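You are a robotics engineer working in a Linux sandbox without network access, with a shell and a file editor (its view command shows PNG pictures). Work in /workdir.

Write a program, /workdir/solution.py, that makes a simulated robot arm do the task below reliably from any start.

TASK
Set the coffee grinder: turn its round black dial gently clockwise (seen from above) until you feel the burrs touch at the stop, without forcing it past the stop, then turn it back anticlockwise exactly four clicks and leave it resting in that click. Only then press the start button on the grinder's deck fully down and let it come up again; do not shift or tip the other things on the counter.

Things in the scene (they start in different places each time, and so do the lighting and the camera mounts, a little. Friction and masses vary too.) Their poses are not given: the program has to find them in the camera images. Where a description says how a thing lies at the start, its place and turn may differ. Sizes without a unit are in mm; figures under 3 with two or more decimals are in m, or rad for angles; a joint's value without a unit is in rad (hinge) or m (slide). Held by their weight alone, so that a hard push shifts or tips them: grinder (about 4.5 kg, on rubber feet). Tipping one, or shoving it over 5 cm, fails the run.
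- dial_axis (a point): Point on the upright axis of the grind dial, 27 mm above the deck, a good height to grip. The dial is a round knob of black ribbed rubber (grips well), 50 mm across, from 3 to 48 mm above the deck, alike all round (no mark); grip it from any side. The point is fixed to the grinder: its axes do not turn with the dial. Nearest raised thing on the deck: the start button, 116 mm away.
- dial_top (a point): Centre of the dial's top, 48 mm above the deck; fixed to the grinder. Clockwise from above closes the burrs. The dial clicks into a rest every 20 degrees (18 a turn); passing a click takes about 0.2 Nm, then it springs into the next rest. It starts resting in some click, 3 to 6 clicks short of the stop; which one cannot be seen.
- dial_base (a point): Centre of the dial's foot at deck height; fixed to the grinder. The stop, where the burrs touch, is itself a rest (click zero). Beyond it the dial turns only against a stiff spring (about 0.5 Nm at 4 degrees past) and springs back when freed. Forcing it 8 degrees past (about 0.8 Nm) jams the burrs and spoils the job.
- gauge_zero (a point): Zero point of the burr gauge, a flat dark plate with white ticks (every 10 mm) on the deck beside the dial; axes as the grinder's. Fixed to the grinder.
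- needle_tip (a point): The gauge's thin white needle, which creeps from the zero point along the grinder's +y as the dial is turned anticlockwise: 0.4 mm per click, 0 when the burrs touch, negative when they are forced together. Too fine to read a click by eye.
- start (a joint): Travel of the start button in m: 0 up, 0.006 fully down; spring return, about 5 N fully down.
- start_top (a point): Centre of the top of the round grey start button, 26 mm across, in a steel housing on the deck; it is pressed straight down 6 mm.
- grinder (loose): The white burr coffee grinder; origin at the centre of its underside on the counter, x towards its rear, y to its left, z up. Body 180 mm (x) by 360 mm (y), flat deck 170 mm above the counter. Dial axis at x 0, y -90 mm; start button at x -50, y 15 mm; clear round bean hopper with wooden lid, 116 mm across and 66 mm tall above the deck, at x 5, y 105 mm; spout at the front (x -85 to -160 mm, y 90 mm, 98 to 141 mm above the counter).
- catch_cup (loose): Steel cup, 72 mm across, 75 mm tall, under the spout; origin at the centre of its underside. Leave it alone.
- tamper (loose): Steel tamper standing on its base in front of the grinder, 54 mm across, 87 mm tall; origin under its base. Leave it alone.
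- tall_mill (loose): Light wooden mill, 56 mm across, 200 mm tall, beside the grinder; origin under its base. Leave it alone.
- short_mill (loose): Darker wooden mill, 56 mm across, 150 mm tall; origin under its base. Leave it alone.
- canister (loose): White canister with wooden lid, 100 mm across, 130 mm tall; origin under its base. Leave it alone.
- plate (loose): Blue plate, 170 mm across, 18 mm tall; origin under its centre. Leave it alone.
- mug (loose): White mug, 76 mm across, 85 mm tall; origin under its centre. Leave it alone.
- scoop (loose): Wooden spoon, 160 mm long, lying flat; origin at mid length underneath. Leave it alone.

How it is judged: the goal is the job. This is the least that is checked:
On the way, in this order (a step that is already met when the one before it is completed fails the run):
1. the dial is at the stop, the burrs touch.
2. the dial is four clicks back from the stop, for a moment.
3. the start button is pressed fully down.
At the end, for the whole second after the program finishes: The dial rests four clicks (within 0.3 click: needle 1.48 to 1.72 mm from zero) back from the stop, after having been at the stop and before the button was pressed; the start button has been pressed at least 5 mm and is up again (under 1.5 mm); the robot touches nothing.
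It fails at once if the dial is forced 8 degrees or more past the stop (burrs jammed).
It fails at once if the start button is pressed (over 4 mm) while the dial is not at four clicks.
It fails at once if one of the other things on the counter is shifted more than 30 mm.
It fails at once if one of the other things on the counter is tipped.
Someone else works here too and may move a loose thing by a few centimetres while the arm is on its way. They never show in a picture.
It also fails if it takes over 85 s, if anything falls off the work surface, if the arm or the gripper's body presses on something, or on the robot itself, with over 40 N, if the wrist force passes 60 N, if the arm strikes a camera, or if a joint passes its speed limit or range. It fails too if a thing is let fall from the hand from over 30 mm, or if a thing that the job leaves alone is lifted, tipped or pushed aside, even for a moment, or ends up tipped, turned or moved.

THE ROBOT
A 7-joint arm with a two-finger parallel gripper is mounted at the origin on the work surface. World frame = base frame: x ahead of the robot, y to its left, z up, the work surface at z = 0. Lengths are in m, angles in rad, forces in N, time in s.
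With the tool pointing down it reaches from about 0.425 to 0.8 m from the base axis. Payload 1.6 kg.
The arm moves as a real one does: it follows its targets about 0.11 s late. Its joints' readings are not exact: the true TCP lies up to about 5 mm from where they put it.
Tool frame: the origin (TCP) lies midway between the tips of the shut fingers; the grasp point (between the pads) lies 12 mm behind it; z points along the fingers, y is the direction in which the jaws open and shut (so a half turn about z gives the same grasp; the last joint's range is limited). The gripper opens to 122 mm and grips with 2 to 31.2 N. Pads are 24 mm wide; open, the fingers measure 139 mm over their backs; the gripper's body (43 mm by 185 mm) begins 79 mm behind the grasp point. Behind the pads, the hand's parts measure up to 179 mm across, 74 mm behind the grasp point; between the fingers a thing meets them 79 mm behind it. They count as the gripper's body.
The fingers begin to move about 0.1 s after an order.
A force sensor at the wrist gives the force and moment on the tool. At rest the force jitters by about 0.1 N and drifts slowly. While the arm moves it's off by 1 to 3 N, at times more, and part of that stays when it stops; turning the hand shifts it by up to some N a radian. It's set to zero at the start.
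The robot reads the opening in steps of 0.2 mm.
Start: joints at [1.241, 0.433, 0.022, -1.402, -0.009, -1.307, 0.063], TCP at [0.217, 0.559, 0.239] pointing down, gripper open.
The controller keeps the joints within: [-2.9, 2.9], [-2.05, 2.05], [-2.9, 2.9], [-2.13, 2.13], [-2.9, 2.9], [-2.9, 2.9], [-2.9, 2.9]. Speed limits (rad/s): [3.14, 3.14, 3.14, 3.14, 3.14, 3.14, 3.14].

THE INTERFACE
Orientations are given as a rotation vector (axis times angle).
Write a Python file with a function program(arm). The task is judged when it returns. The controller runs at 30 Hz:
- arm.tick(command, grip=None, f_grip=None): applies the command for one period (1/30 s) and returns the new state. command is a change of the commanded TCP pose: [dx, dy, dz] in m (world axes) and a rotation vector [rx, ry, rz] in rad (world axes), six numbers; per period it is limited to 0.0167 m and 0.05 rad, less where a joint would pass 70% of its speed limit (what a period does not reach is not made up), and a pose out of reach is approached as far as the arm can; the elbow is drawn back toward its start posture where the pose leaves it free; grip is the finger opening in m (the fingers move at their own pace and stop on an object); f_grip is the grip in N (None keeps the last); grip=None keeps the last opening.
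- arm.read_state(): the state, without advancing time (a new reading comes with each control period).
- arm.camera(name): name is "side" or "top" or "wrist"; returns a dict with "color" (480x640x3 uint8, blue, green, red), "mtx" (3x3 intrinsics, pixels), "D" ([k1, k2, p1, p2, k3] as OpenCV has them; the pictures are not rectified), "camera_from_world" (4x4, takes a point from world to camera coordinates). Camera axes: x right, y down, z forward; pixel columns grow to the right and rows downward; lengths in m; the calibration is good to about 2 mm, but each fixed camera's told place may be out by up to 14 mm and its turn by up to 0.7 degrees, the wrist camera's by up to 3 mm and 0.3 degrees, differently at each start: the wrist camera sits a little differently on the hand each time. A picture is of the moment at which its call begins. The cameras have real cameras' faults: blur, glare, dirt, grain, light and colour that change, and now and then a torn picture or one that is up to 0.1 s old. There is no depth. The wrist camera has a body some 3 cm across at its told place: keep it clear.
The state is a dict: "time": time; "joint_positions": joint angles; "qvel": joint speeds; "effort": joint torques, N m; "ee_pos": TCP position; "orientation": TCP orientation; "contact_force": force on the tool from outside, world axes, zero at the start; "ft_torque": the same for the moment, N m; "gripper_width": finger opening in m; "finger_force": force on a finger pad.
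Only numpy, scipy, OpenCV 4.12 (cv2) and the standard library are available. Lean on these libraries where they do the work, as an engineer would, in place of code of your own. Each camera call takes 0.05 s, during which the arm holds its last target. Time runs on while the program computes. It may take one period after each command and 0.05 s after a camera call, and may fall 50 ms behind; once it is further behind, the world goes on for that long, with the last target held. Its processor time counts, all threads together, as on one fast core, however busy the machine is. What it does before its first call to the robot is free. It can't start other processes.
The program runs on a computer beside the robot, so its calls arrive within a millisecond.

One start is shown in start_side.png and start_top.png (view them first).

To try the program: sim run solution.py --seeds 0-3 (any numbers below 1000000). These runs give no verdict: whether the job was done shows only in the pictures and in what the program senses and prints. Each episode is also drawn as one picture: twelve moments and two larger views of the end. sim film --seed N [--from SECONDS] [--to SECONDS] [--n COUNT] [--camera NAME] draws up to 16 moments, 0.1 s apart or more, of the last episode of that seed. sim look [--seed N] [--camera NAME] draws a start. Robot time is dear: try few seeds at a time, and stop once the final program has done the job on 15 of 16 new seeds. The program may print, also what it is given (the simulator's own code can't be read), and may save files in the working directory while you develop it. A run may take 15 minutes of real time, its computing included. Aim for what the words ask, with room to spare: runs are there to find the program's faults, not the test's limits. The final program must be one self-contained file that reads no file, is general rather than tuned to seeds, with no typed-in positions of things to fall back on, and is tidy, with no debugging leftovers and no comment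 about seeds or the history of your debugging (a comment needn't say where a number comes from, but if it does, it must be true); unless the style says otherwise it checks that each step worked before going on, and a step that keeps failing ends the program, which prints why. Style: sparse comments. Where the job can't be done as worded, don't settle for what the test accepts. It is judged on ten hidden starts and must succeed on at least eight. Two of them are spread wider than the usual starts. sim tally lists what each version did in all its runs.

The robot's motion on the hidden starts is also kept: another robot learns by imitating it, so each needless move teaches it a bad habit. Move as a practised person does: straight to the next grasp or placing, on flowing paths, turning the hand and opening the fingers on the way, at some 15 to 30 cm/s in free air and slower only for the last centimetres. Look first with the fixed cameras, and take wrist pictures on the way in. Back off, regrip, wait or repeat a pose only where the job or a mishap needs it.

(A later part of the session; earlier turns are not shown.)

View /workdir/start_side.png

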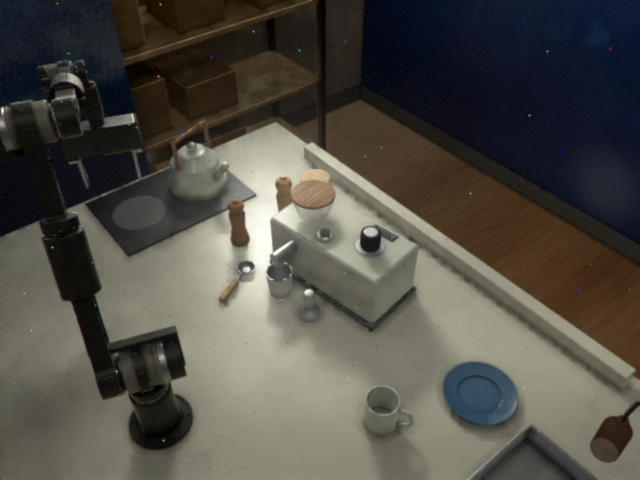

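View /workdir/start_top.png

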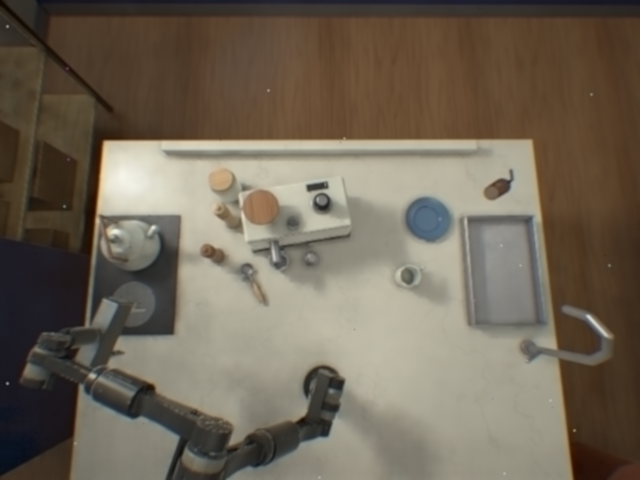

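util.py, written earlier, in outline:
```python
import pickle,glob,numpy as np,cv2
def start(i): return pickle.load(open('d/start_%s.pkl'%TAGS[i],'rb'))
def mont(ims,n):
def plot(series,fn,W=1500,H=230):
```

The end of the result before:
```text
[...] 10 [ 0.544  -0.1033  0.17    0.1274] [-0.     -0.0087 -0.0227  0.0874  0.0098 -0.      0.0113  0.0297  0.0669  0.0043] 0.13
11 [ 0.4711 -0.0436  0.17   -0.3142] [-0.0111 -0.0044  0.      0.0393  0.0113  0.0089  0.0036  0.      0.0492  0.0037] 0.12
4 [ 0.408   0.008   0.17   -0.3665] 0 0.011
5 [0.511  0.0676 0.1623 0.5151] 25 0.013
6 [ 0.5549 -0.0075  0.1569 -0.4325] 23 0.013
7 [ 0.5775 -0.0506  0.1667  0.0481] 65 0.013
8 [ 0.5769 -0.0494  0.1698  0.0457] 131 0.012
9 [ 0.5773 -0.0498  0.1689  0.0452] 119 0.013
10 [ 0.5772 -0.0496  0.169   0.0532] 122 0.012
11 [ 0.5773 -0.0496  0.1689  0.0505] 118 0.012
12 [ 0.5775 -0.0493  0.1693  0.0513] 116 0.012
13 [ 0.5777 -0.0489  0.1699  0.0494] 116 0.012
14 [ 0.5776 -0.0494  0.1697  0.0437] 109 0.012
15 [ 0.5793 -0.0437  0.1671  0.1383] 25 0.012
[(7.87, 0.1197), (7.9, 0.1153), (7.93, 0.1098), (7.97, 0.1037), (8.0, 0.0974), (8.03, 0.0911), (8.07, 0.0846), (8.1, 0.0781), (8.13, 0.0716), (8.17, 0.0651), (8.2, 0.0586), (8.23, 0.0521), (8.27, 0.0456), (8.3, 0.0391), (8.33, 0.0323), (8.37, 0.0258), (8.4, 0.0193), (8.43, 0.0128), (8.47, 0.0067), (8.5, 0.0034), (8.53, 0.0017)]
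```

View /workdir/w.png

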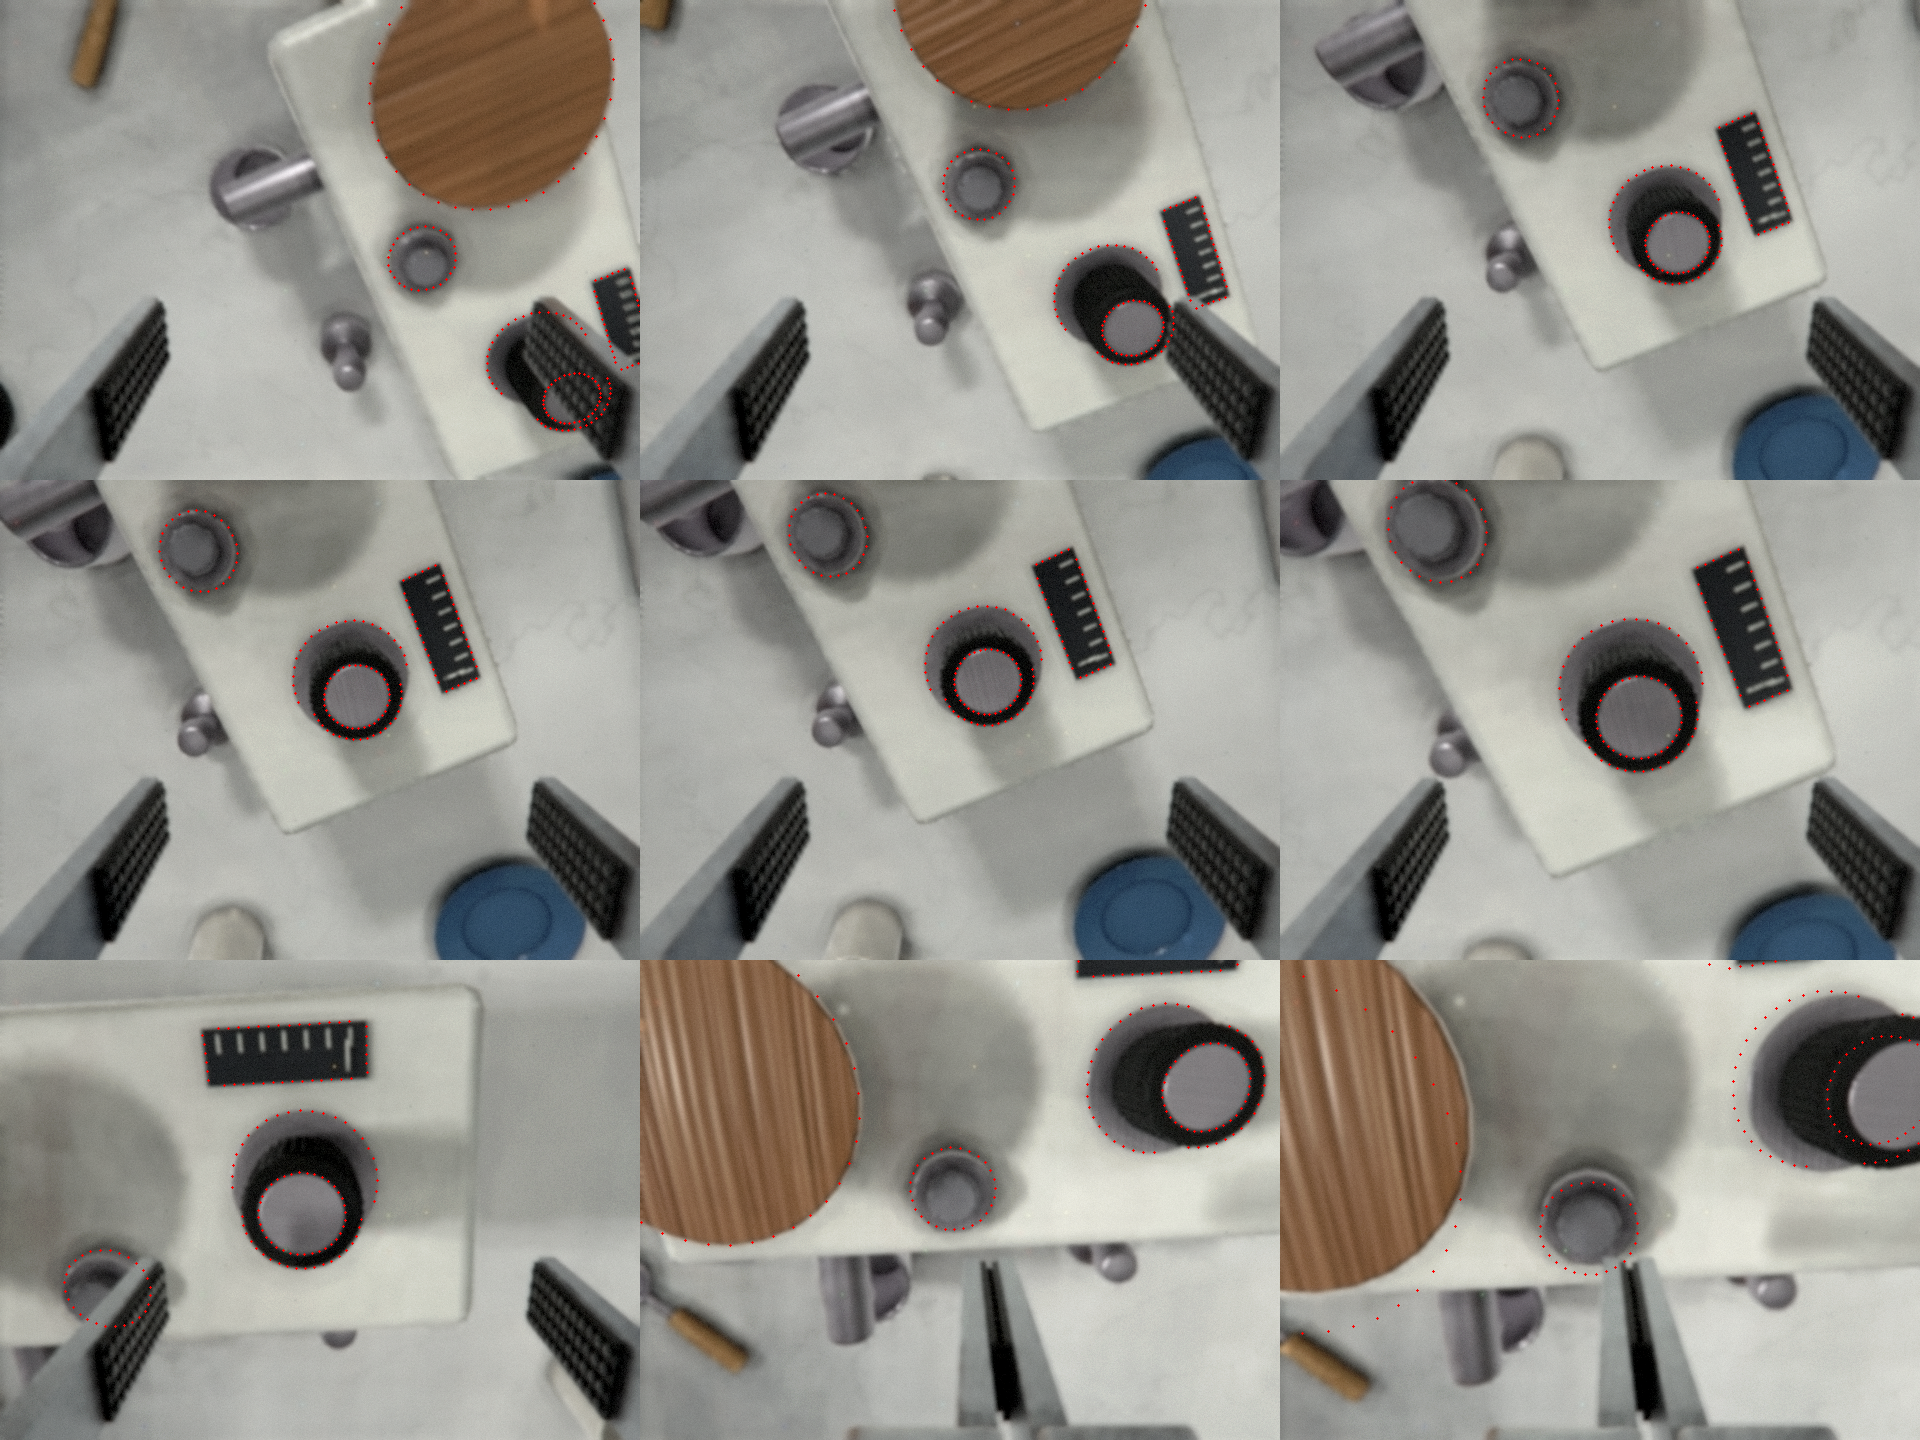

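```bash
cd /workdir; cat > mot.py <<'E'


# ---------------------------------------------------------------- moving

TICK, LAG = 1 / 30, 0.11
UP = np.array([0.0, 0.0, 1.0])


class Path:
    """A smooth curve that rounds off the given corners, timed to ease in and out."""

    def __init__(self, corners, speed=0.28, braking=0.4, end_speed=0.005):
        degree = min(2, len(corners) - 1)
        knots = np.r_[[0] * degree, np.linspace(0, 1, len(corners) - degree + 1), [1] * degree]
        self.points = BSpline(knots, np.array(corners), degree)(np.linspace(0, 1, 600))
        pieces = np.linalg.norm(np.diff(self.points, axis=0), axis=1)
        s = np.cumsum(pieces) - pieces / 2
        v = np.sqrt(np.minimum(1.6 * s + 1e-9, 2 * braking * (pieces.sum() - s) + end_speed ** 2))
        self.times = np.r_[0, np.cumsum(pieces / np.minimum(v, speed))]
        self.duration = self.times[-1]

    def at(self, t):
        return np.array([np.interp(t, self.times, axis) for axis in self.points.T])


class Hand:
    """The downward-pointing tool, commanded by position and turn about the vertical."""

    def __init__(self, arm):
        self.arm = arm
        self.state = arm.read_state()
        self.target, self.target_yaw = self.pos, 0.0
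        self.target_yaw = self.yaw
        self.owed = np.zeros(3)
        self.history = deque([np.r_[self.time, self.target]], 12)
        self.wrenches = deque(maxlen=6)
        self.tare = np.zeros(4)

    @property
    def time(self):
        return self.state["time"]

    @property
    def pos(self):
        return np.array(self.state["ee_pos"])

    @property
    def yaw(self):
        x = Rotation.from_rotvec(self.state["orientation"]).apply([1, 0, 0])
        return self.target_yaw + np.angle(complex(x[0], x[1]) * np.exp(-1j * self.target_yaw))

    @property
    def width(self):
        return self.state["gripper_width"]

    @property
    def force(self):
        return (self.wrenches[-1] - self.tare)[:3]

    @property
    def twist(self):
        return (self.wrenches[-1] - self.tare)[3]

    def zero_sensor(self):
        self.tare = np.median(self.wrenches, 0)

    def step(self, target=None, yaw=None, grip=None, f_grip=None, trim=False):
        """One period; with trim, the arm's standing offset from its targets is worked off."""
        target = self.target if target is None else target
        yaw = self.target_yaw if yaw is None else yaw
        self.owed += target - self.target
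        if trim:
            past = np.array(self.history).T
            due = np.array([np.interp(self.time - LAG, past[0], axis) for axis in past[1:]])
            self.owed += 2.0 * TICK * np.clip(due - self.pos, -0.01, 0.01)
        move = self.owed * min(1, 0.016 / (np.linalg.norm(self.owed) + 1e-9))
        self.state = self.arm.tick(np.r_[move, 0, 0, yaw - self.target_yaw], grip, f_grip)
        self.owed -= move
        self.target, self.target_yaw = target, yaw
        self.history.append(np.r_[self.time, target])
        self.wrenches.append(np.r_[self.state["contact_force"], self.state["ft_torque"][2]])

    def picture(self, camera):
        picture = Picture(self.arm.camera(camera))
        self.state = self.arm.read_state()
        return picture


def ease(u):
    u = np.clip(u, 0, 1)
    return u * u * (3 - 2 * u)
E
cat > job0.py <<'E'


# ---------------------------------------------------------------- the job

CLICK = np.radians(20)
GRIP_H, CRUISE_Z = 0.016, 0.320
READY_WIDTH = 0.085


def find_grinder(hand):
    for _ in range(4):
        pose = locate_from_afar([hand.picture("top"), hand.picture("side")])
        if pose is not None:
            return pose
    raise Failure("the fixed cameras do not show the grinder")


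def reach_dial(hand, rough):
    """Sweep over to the dial and down around it, steered by wrist pictures; returns the pose."""
    start, start_yaw = hand.target, hand.target_yaw
    goal = rough[:3] + GRIP_H * UP
    leave = np.r_[0.85 * start[:2] + 0.15 * goal[:2], CRUISE_Z]
    arrive = np.r_[0.25 * start[:2] + 0.75 * goal[:2], CRUISE_Z]
    path = Path([start, leave, arrive, np.r_[goal[:2], CRUISE_Z-0.01], goal + 0.01 * UP, goal], braking=0.13)
    turn = np.arctan2(goal[1], goal[0]) + np.radians(80) - start_yaw
    fixes, pose, shift = [], rough, np.zeros(3)
    t, before, pictured = 0.0, hand.time, -1
    while t < path.duration + 0.1:
        t, before = t + hand.time - before, hand.time
        point = path.at(t + TICK)
        shift += np.clip(0.2 * (pose[:3] - rough[:3] - shift), -0.004, 0.004)
        hand.step(point + shift, start_yaw + turn * ease(t / (0.6 * path.duration)), READY_WIDTH if len(fixes)>2 else None, trim=True)
        if np.linalg.norm((point - goal)[:2]) < 0.11 and hand.time > pictured + 0.15:
            fix = locate_from_near(hand.picture("wrist"), pose)
            pictured = hand.time
            print(round(t,2),point,fix)
            if fix is not None:
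                fixes.append(fix)
                pose = np.median(fixes[-3:], 0)
        if point[2]<.24 and len(fixes)<2: raise Failure('no')
    return pose


def program(arm):
    hand = Hand(arm)
    pose = reach_dial(hand, find_grinder(hand))
    for i in range(5): hand.step(grip=0.03,f_grip=25,trim=True)
    hand.zero_sensor()
    def give(): 
        f=hand.force[:2]; n=np.linalg.norm(f)
        return hand.target+np.r_[f*max(0,n-1)/(n+1e-9),0]*0.001*TICK
    for i in range(25): hand.step(give())
    y0=hand.yaw
    while hand.twist<0.38 and y0-hand.target_yaw<2.3:
        hand.step(give(),hand.target_yaw-np.radians(15)*TICK)
    n=round((y0-hand.yaw)/CLICK);print(np.degrees(y0-hand.yaw),n)
    while hand.target_yaw<y0+(4-n)*CLICK:
        hand.step(give(),hand.target_yaw+np.radians(30)*TICK)
    for i in range(10): hand.step(give())
    print(hand.pos,pose)
    for i in range(12): hand.step(grip=.075)
    print(locate_from_near(hand.picture("wrist"), pose))
    b=np.r_[pose[:2]+rot2(pose[3])@BUTTON_AT,pose[2]+.03]
    p=Path([hand.target,hand.target+.07*UP,b+.055*UP,b],end_speed=.01)
    for t in np.arange(0,p.duration+TICK,TICK): hand.step(p.at(t),grip=0 if hand.pos[2]>pose[2]+.05 else None,trim=True)
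    for i in range(10): hand.step(trim=True)
    hand.zero_sensor();hand.picture('wrist')
    while hand.force[2]<14 and hand.target[2]>.16: hand.step(hand.target-.008*TICK*UP)
    hand.picture('wrist')
    for i in range(50): hand.step(hand.target+.015*TICK*UP)
    hand.picture('wrist')
E
cat > wrap.py <<'E'


import pickle as _pk
np.set_printoptions(precision=4,suppress=True,linewidth=200)
_program = program
class _Rec:
    def __init__(s,a): s.a=a; s.log=[]; s.pics=[]; s.c=np.zeros(6)
    def read_state(s): return s.a.read_state()
    def tick(s,c,grip=None,f_grip=None):
        st=s.a.tick(c,grip,f_grip); s.c=s.c+c; s.log.append((s.c,st)); return st
    def camera(s,n):
        st=s.a.read_state(); c=s.a.camera(n); s.pics.append((n,c,st)); return c
def program(arm):
    r=_Rec(arm)
    try: _program(r)
    finally:
        tag='%.5f'%r.pics[0][1]['camera_from_world'][0,3]; print('tag',tag,'end',r.log[-1][1]['time'] if r.log else 0)
        _pk.dump((r.log,r.pics),open('d/run_%s.pkl'%tag,'wb'))
E
cat > show.py <<'E'
from util import *
import sys
from scipy.spatial.transform import Rotation
log,pics=pickle.load(open('d/run_%s.pkl'%sys.argv[1],'rb'))
g=lambda k:np.array([s[k] for c,s in log]);t=g('time');C=np.array([c for c,s in log])
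x=Rotation.from_rotvec(g('orientation')).apply([1,0,0]);yaw=np.degrees(np.unwrap(np.arctan2(x[:,1],x[:,0])))
h=(g('gripper_width')<.056)&(g('gripper_width')>.04)&(g('finger_force')>1);P=g('ee_pos');b=(g('gripper_width')<.01)&(P[:,2]<.205)
S=[('F',t,g('contact_force')),('Tz',t,g('ft_torque')[:,2]),('Tz vs yaw',yaw[h]-yaw[h][0],g('ft_torque')[h,2]),('yaw err',t[3:],yaw[3:]-yaw[0]-np.degrees(C[:-3,5])),('xyz held + cmd',t[h],np.c_[(P[h]-P[h][0]),C[h,:2]-C[h,:2][0]]*1e3),('w,ff, speed cm/s',t,np.c_[np.minimum(g('gripper_width')*1e3,90),g('finger_force'),100*np.linalg.norm(np.gradient(P,t,axis=0),axis=1)])]
if b.any(): S.append(('F vs z',P[b,2]*1e3,g('contact_force')[b]))
plot(S,'p.png')
cv2.imwrite('w.png',mont([cv2.resize(cv2.convertScaleAbs(c['color'],alpha=130/c['color'].mean()),None,fx=.7,fy=.7) for n,c,s in pics if n=='wrist'],4))
E
cat vis.py mot.py job0.py wrap.py > dev.py; sim run dev.py --seeds 3; python3 show.py 0.01990
```

View /workdir/p.png

View /workdir/w.png

```text
seed 3: stopped at 0.33 s: the program stopped with an error, or used up its computing time (0.33 s, 0.2 s of it while the program computed)
  peaks (forces smoothed over 0.04 s; joint_speed as a share of its limit): {'wrist_N': 1.16, 'joint_speed': 0.01}
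  printed:
    Traceback (most recent call last):
      File "/workdir/dev.py", line 350, in program
        try: _program(r)
             ~~~~~~~~^^^
      File "/workdir/dev.py", line 310, in program
        pose = reach_dial(hand, find_grinder(hand))
      File "/workdir/dev.py", line 304, in reach_dial
        if point[2]<.24 and len(fixes)<2: raise Failure('no')
                                          ^^^^^^^^^^^^^^^^^^^
    program.Failure: no
    tag 0.01990 end 0.3333
1 run
Traceback (most recent call last):
  File "/workdir/show.py", line 8, in <module>
    S=[('F',t,g('contact_force')),('Tz',t,g('ft_torque')[:,2]),('Tz vs yaw',yaw[h]-yaw[h][0],g('ft_torque')[h,2]),('yaw err',t[3:],yaw[3:]-yaw[0]-np.degrees(C[:-3,5])),('xyz held + cmd',t[h],np.c_[(P[h]-P[h][0]),C[h,:2]-C[h,:2][0]]*1e3),('w,ff, speed cm/s',t,np.c_[np.minimum(g('gripper_width')*1e3,90),g('finger_force'),100*np.linalg.norm(np.gradient(P,t,axis=0),axis=1)])]
                                                                                   ~~~~~~^^^
IndexError: index 0 is out of bounds for axis 0 with size 0
```

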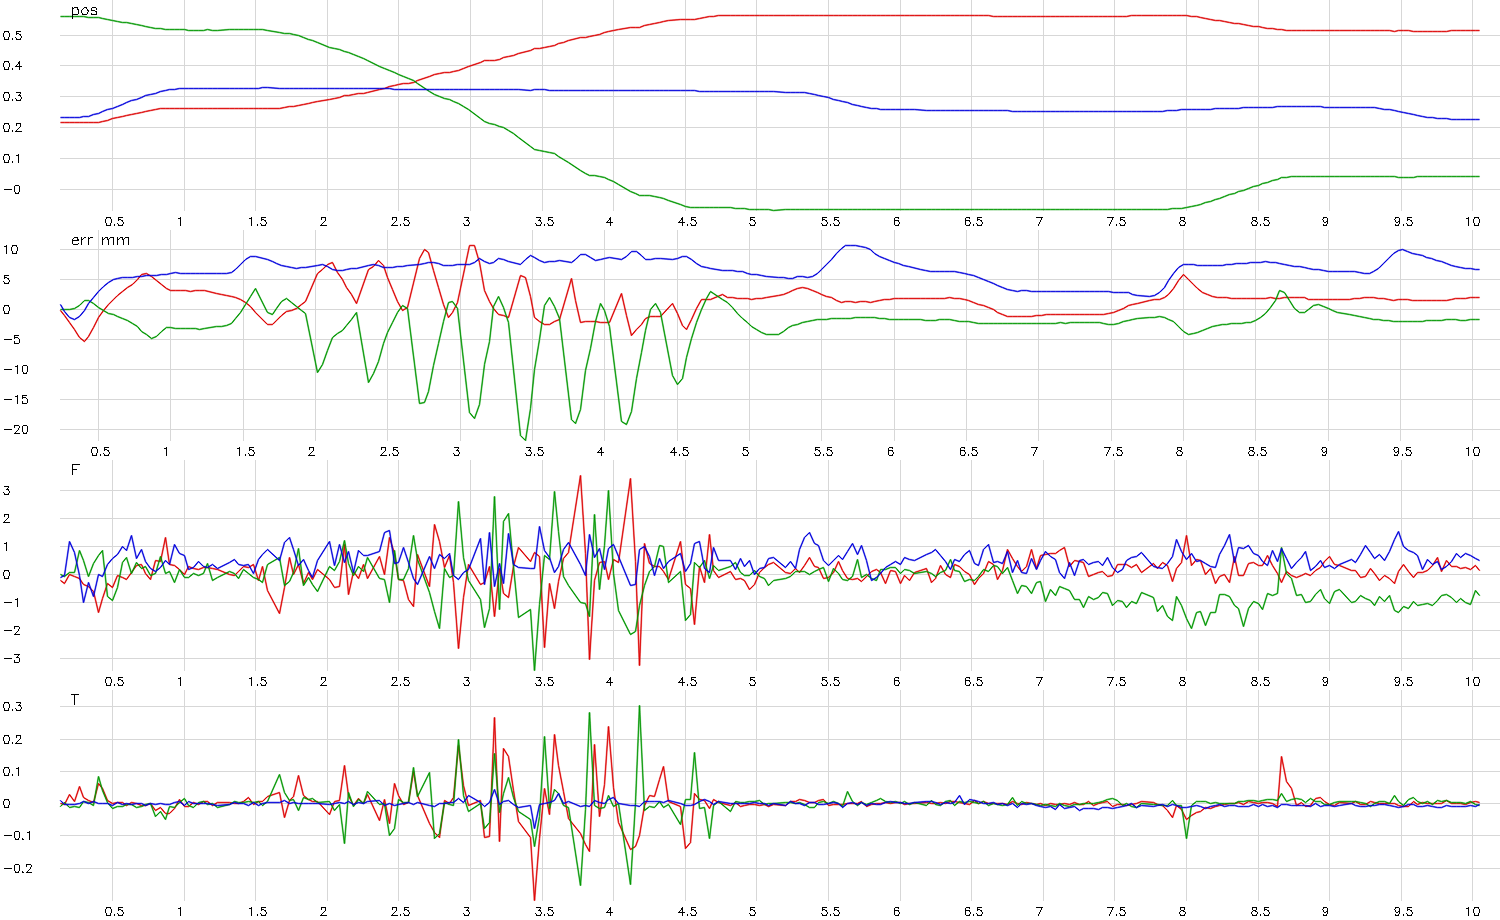

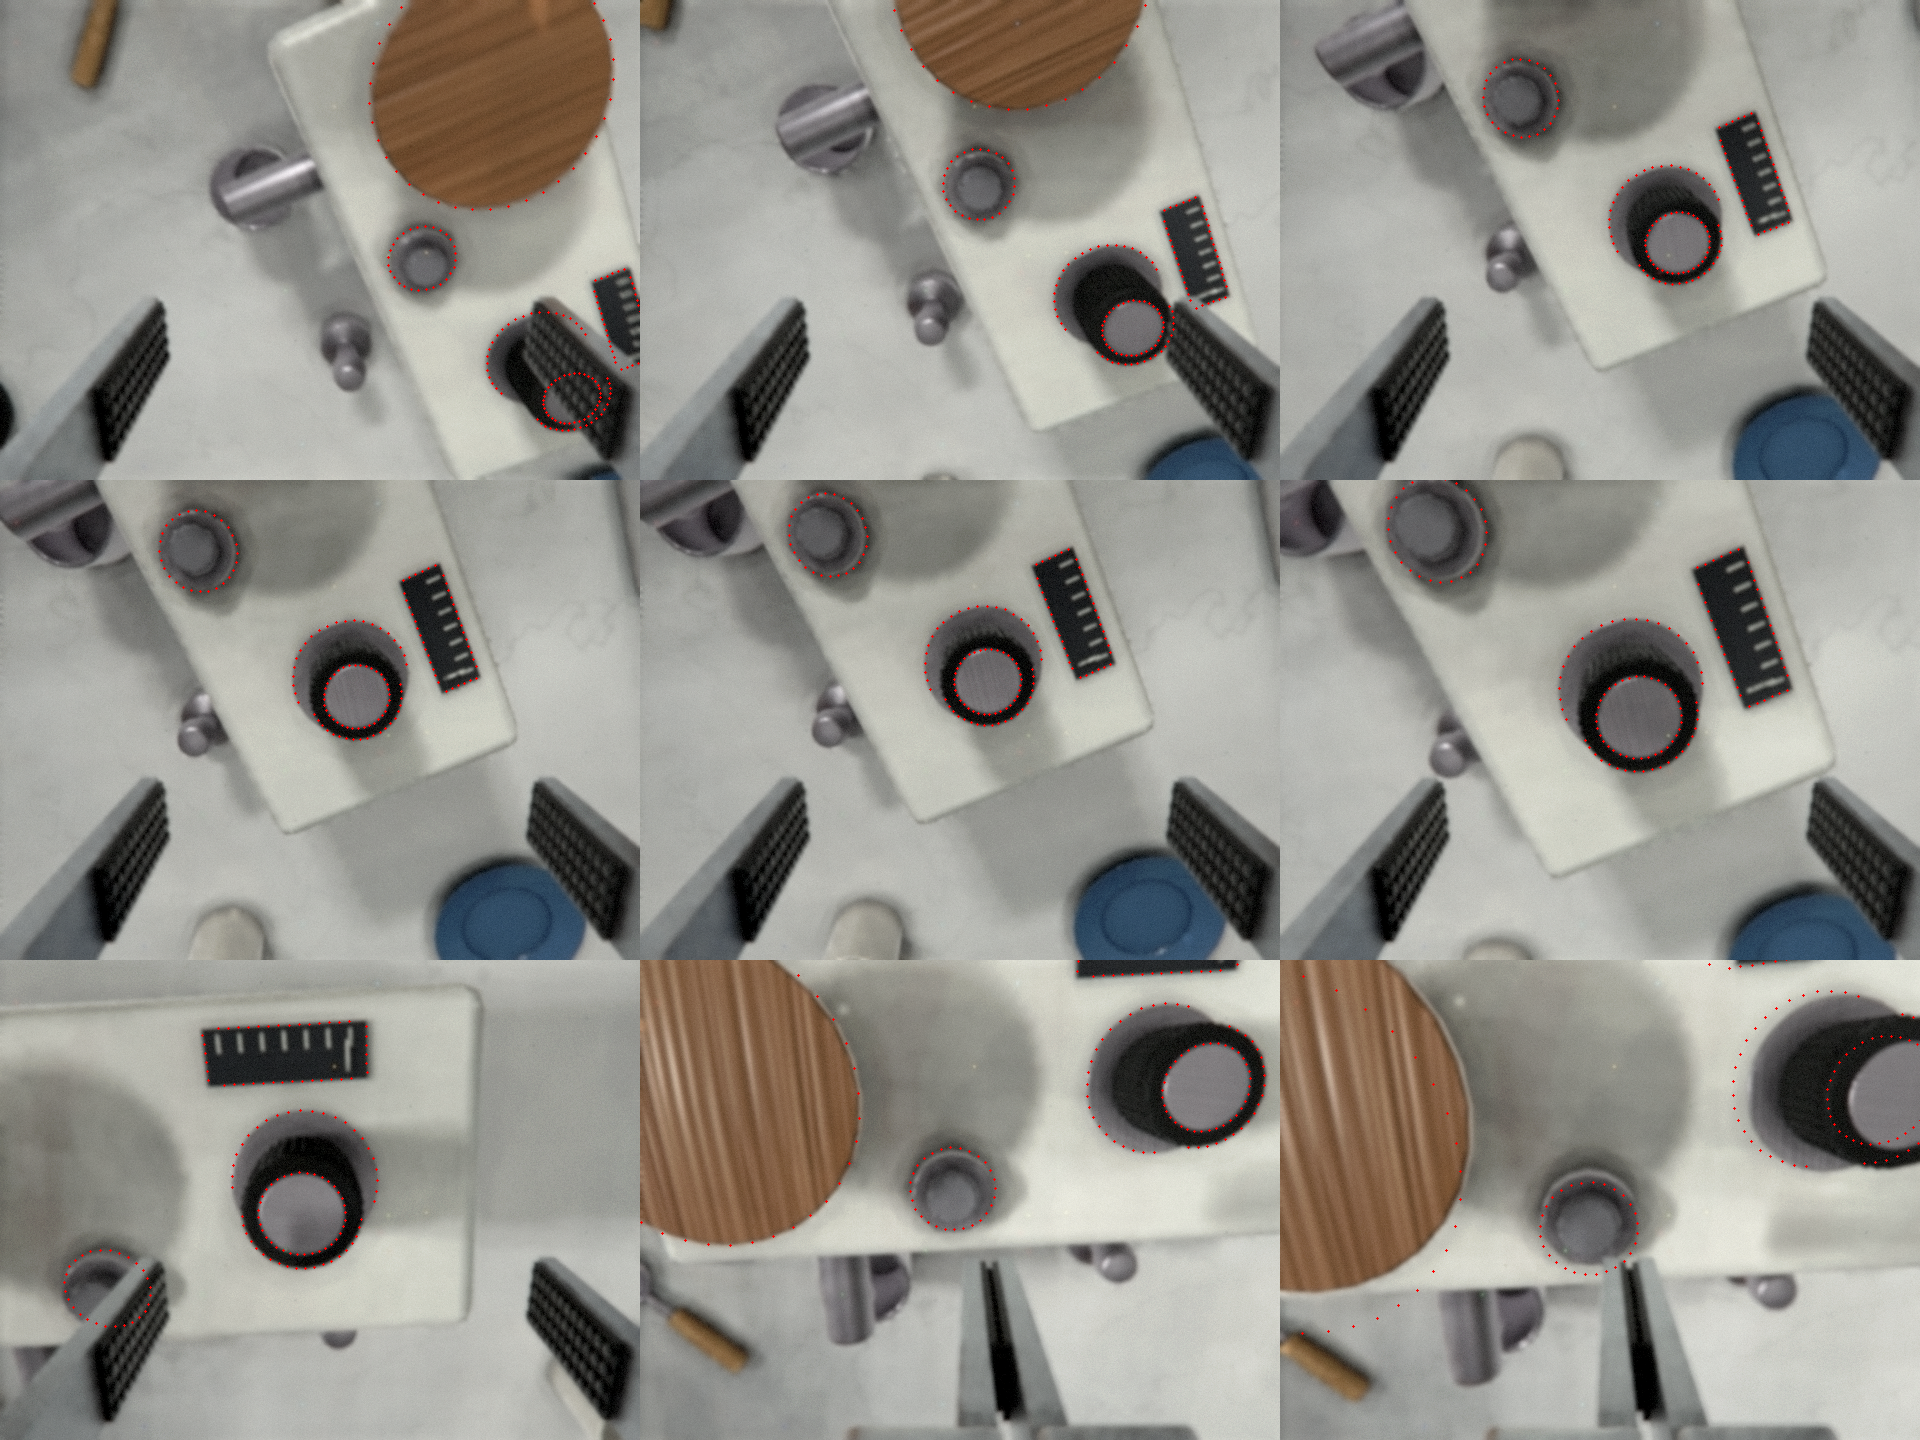

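```bash
cd /workdir; sed -i 's/if point\[2\]<.24 and/if t>1 and point[2]<.24 and/; s/^    t, before, pictured = /    hand.step()\n&/' job0.py; rm p.png w.png; cat vis.py mot.py job0.py wrap.py > dev.py; sim run dev.py --seeds 3; python3 show.py 0.01990
```

View /workdir/p.png

View /workdir/w.png

```text
seed 3: ran (22.14 s, 0.16 s of it while the program computed)
  peaks (forces smoothed over 0.04 s; joint_speed as a share of its limit): {'wrist_N': 26.88, 'joint_speed': 0.36}
  printed:
    2.4 [0.5272 0.0362 0.3158] [ 0.5768 -0.0495  0.169   0.0444]
    2.62 [ 0.5511 -0.004   0.3114] [ 0.5771 -0.0499  0.1686  0.0433]
    2.83 [ 0.5705 -0.0366  0.2966] [ 0.577  -0.0494  0.17    0.0437]
    3.05 [ 0.5807 -0.0537  0.2688] [ 0.5773 -0.0495  0.1695  0.0446]
    3.27 [ 0.5817 -0.0554  0.2402] [ 0.5774 -0.0495  0.1699  0.0537]
    3.48 [ 0.5817 -0.0554  0.2175] [ 0.5774 -0.0493  0.1704  0.0541]
    3.7 [ 0.5817 -0.0554  0.2009] [ 0.5776 -0.0493  0.1705  0.0585]
    3.92 [ 0.5817 -0.0554  0.1904] [ 0.5776 -0.0492  0.1706  0.0584]
    4.13 [ 0.5817 -0.0554  0.1861] [ 0.5776 -0.0493  0.1703  0.0577]
    82.77335864938685 4
    [ 0.5746 -0.0497  0.1839] [ 0.5776 -0.0493  0.1705  0.0584]
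    [ 0.5743 -0.0501  0.1698  0.0512]
    tag 0.01990 end 20.7917
seed 3 drawn, picture: /workdir/pics/film_15_3.png
1 run
```

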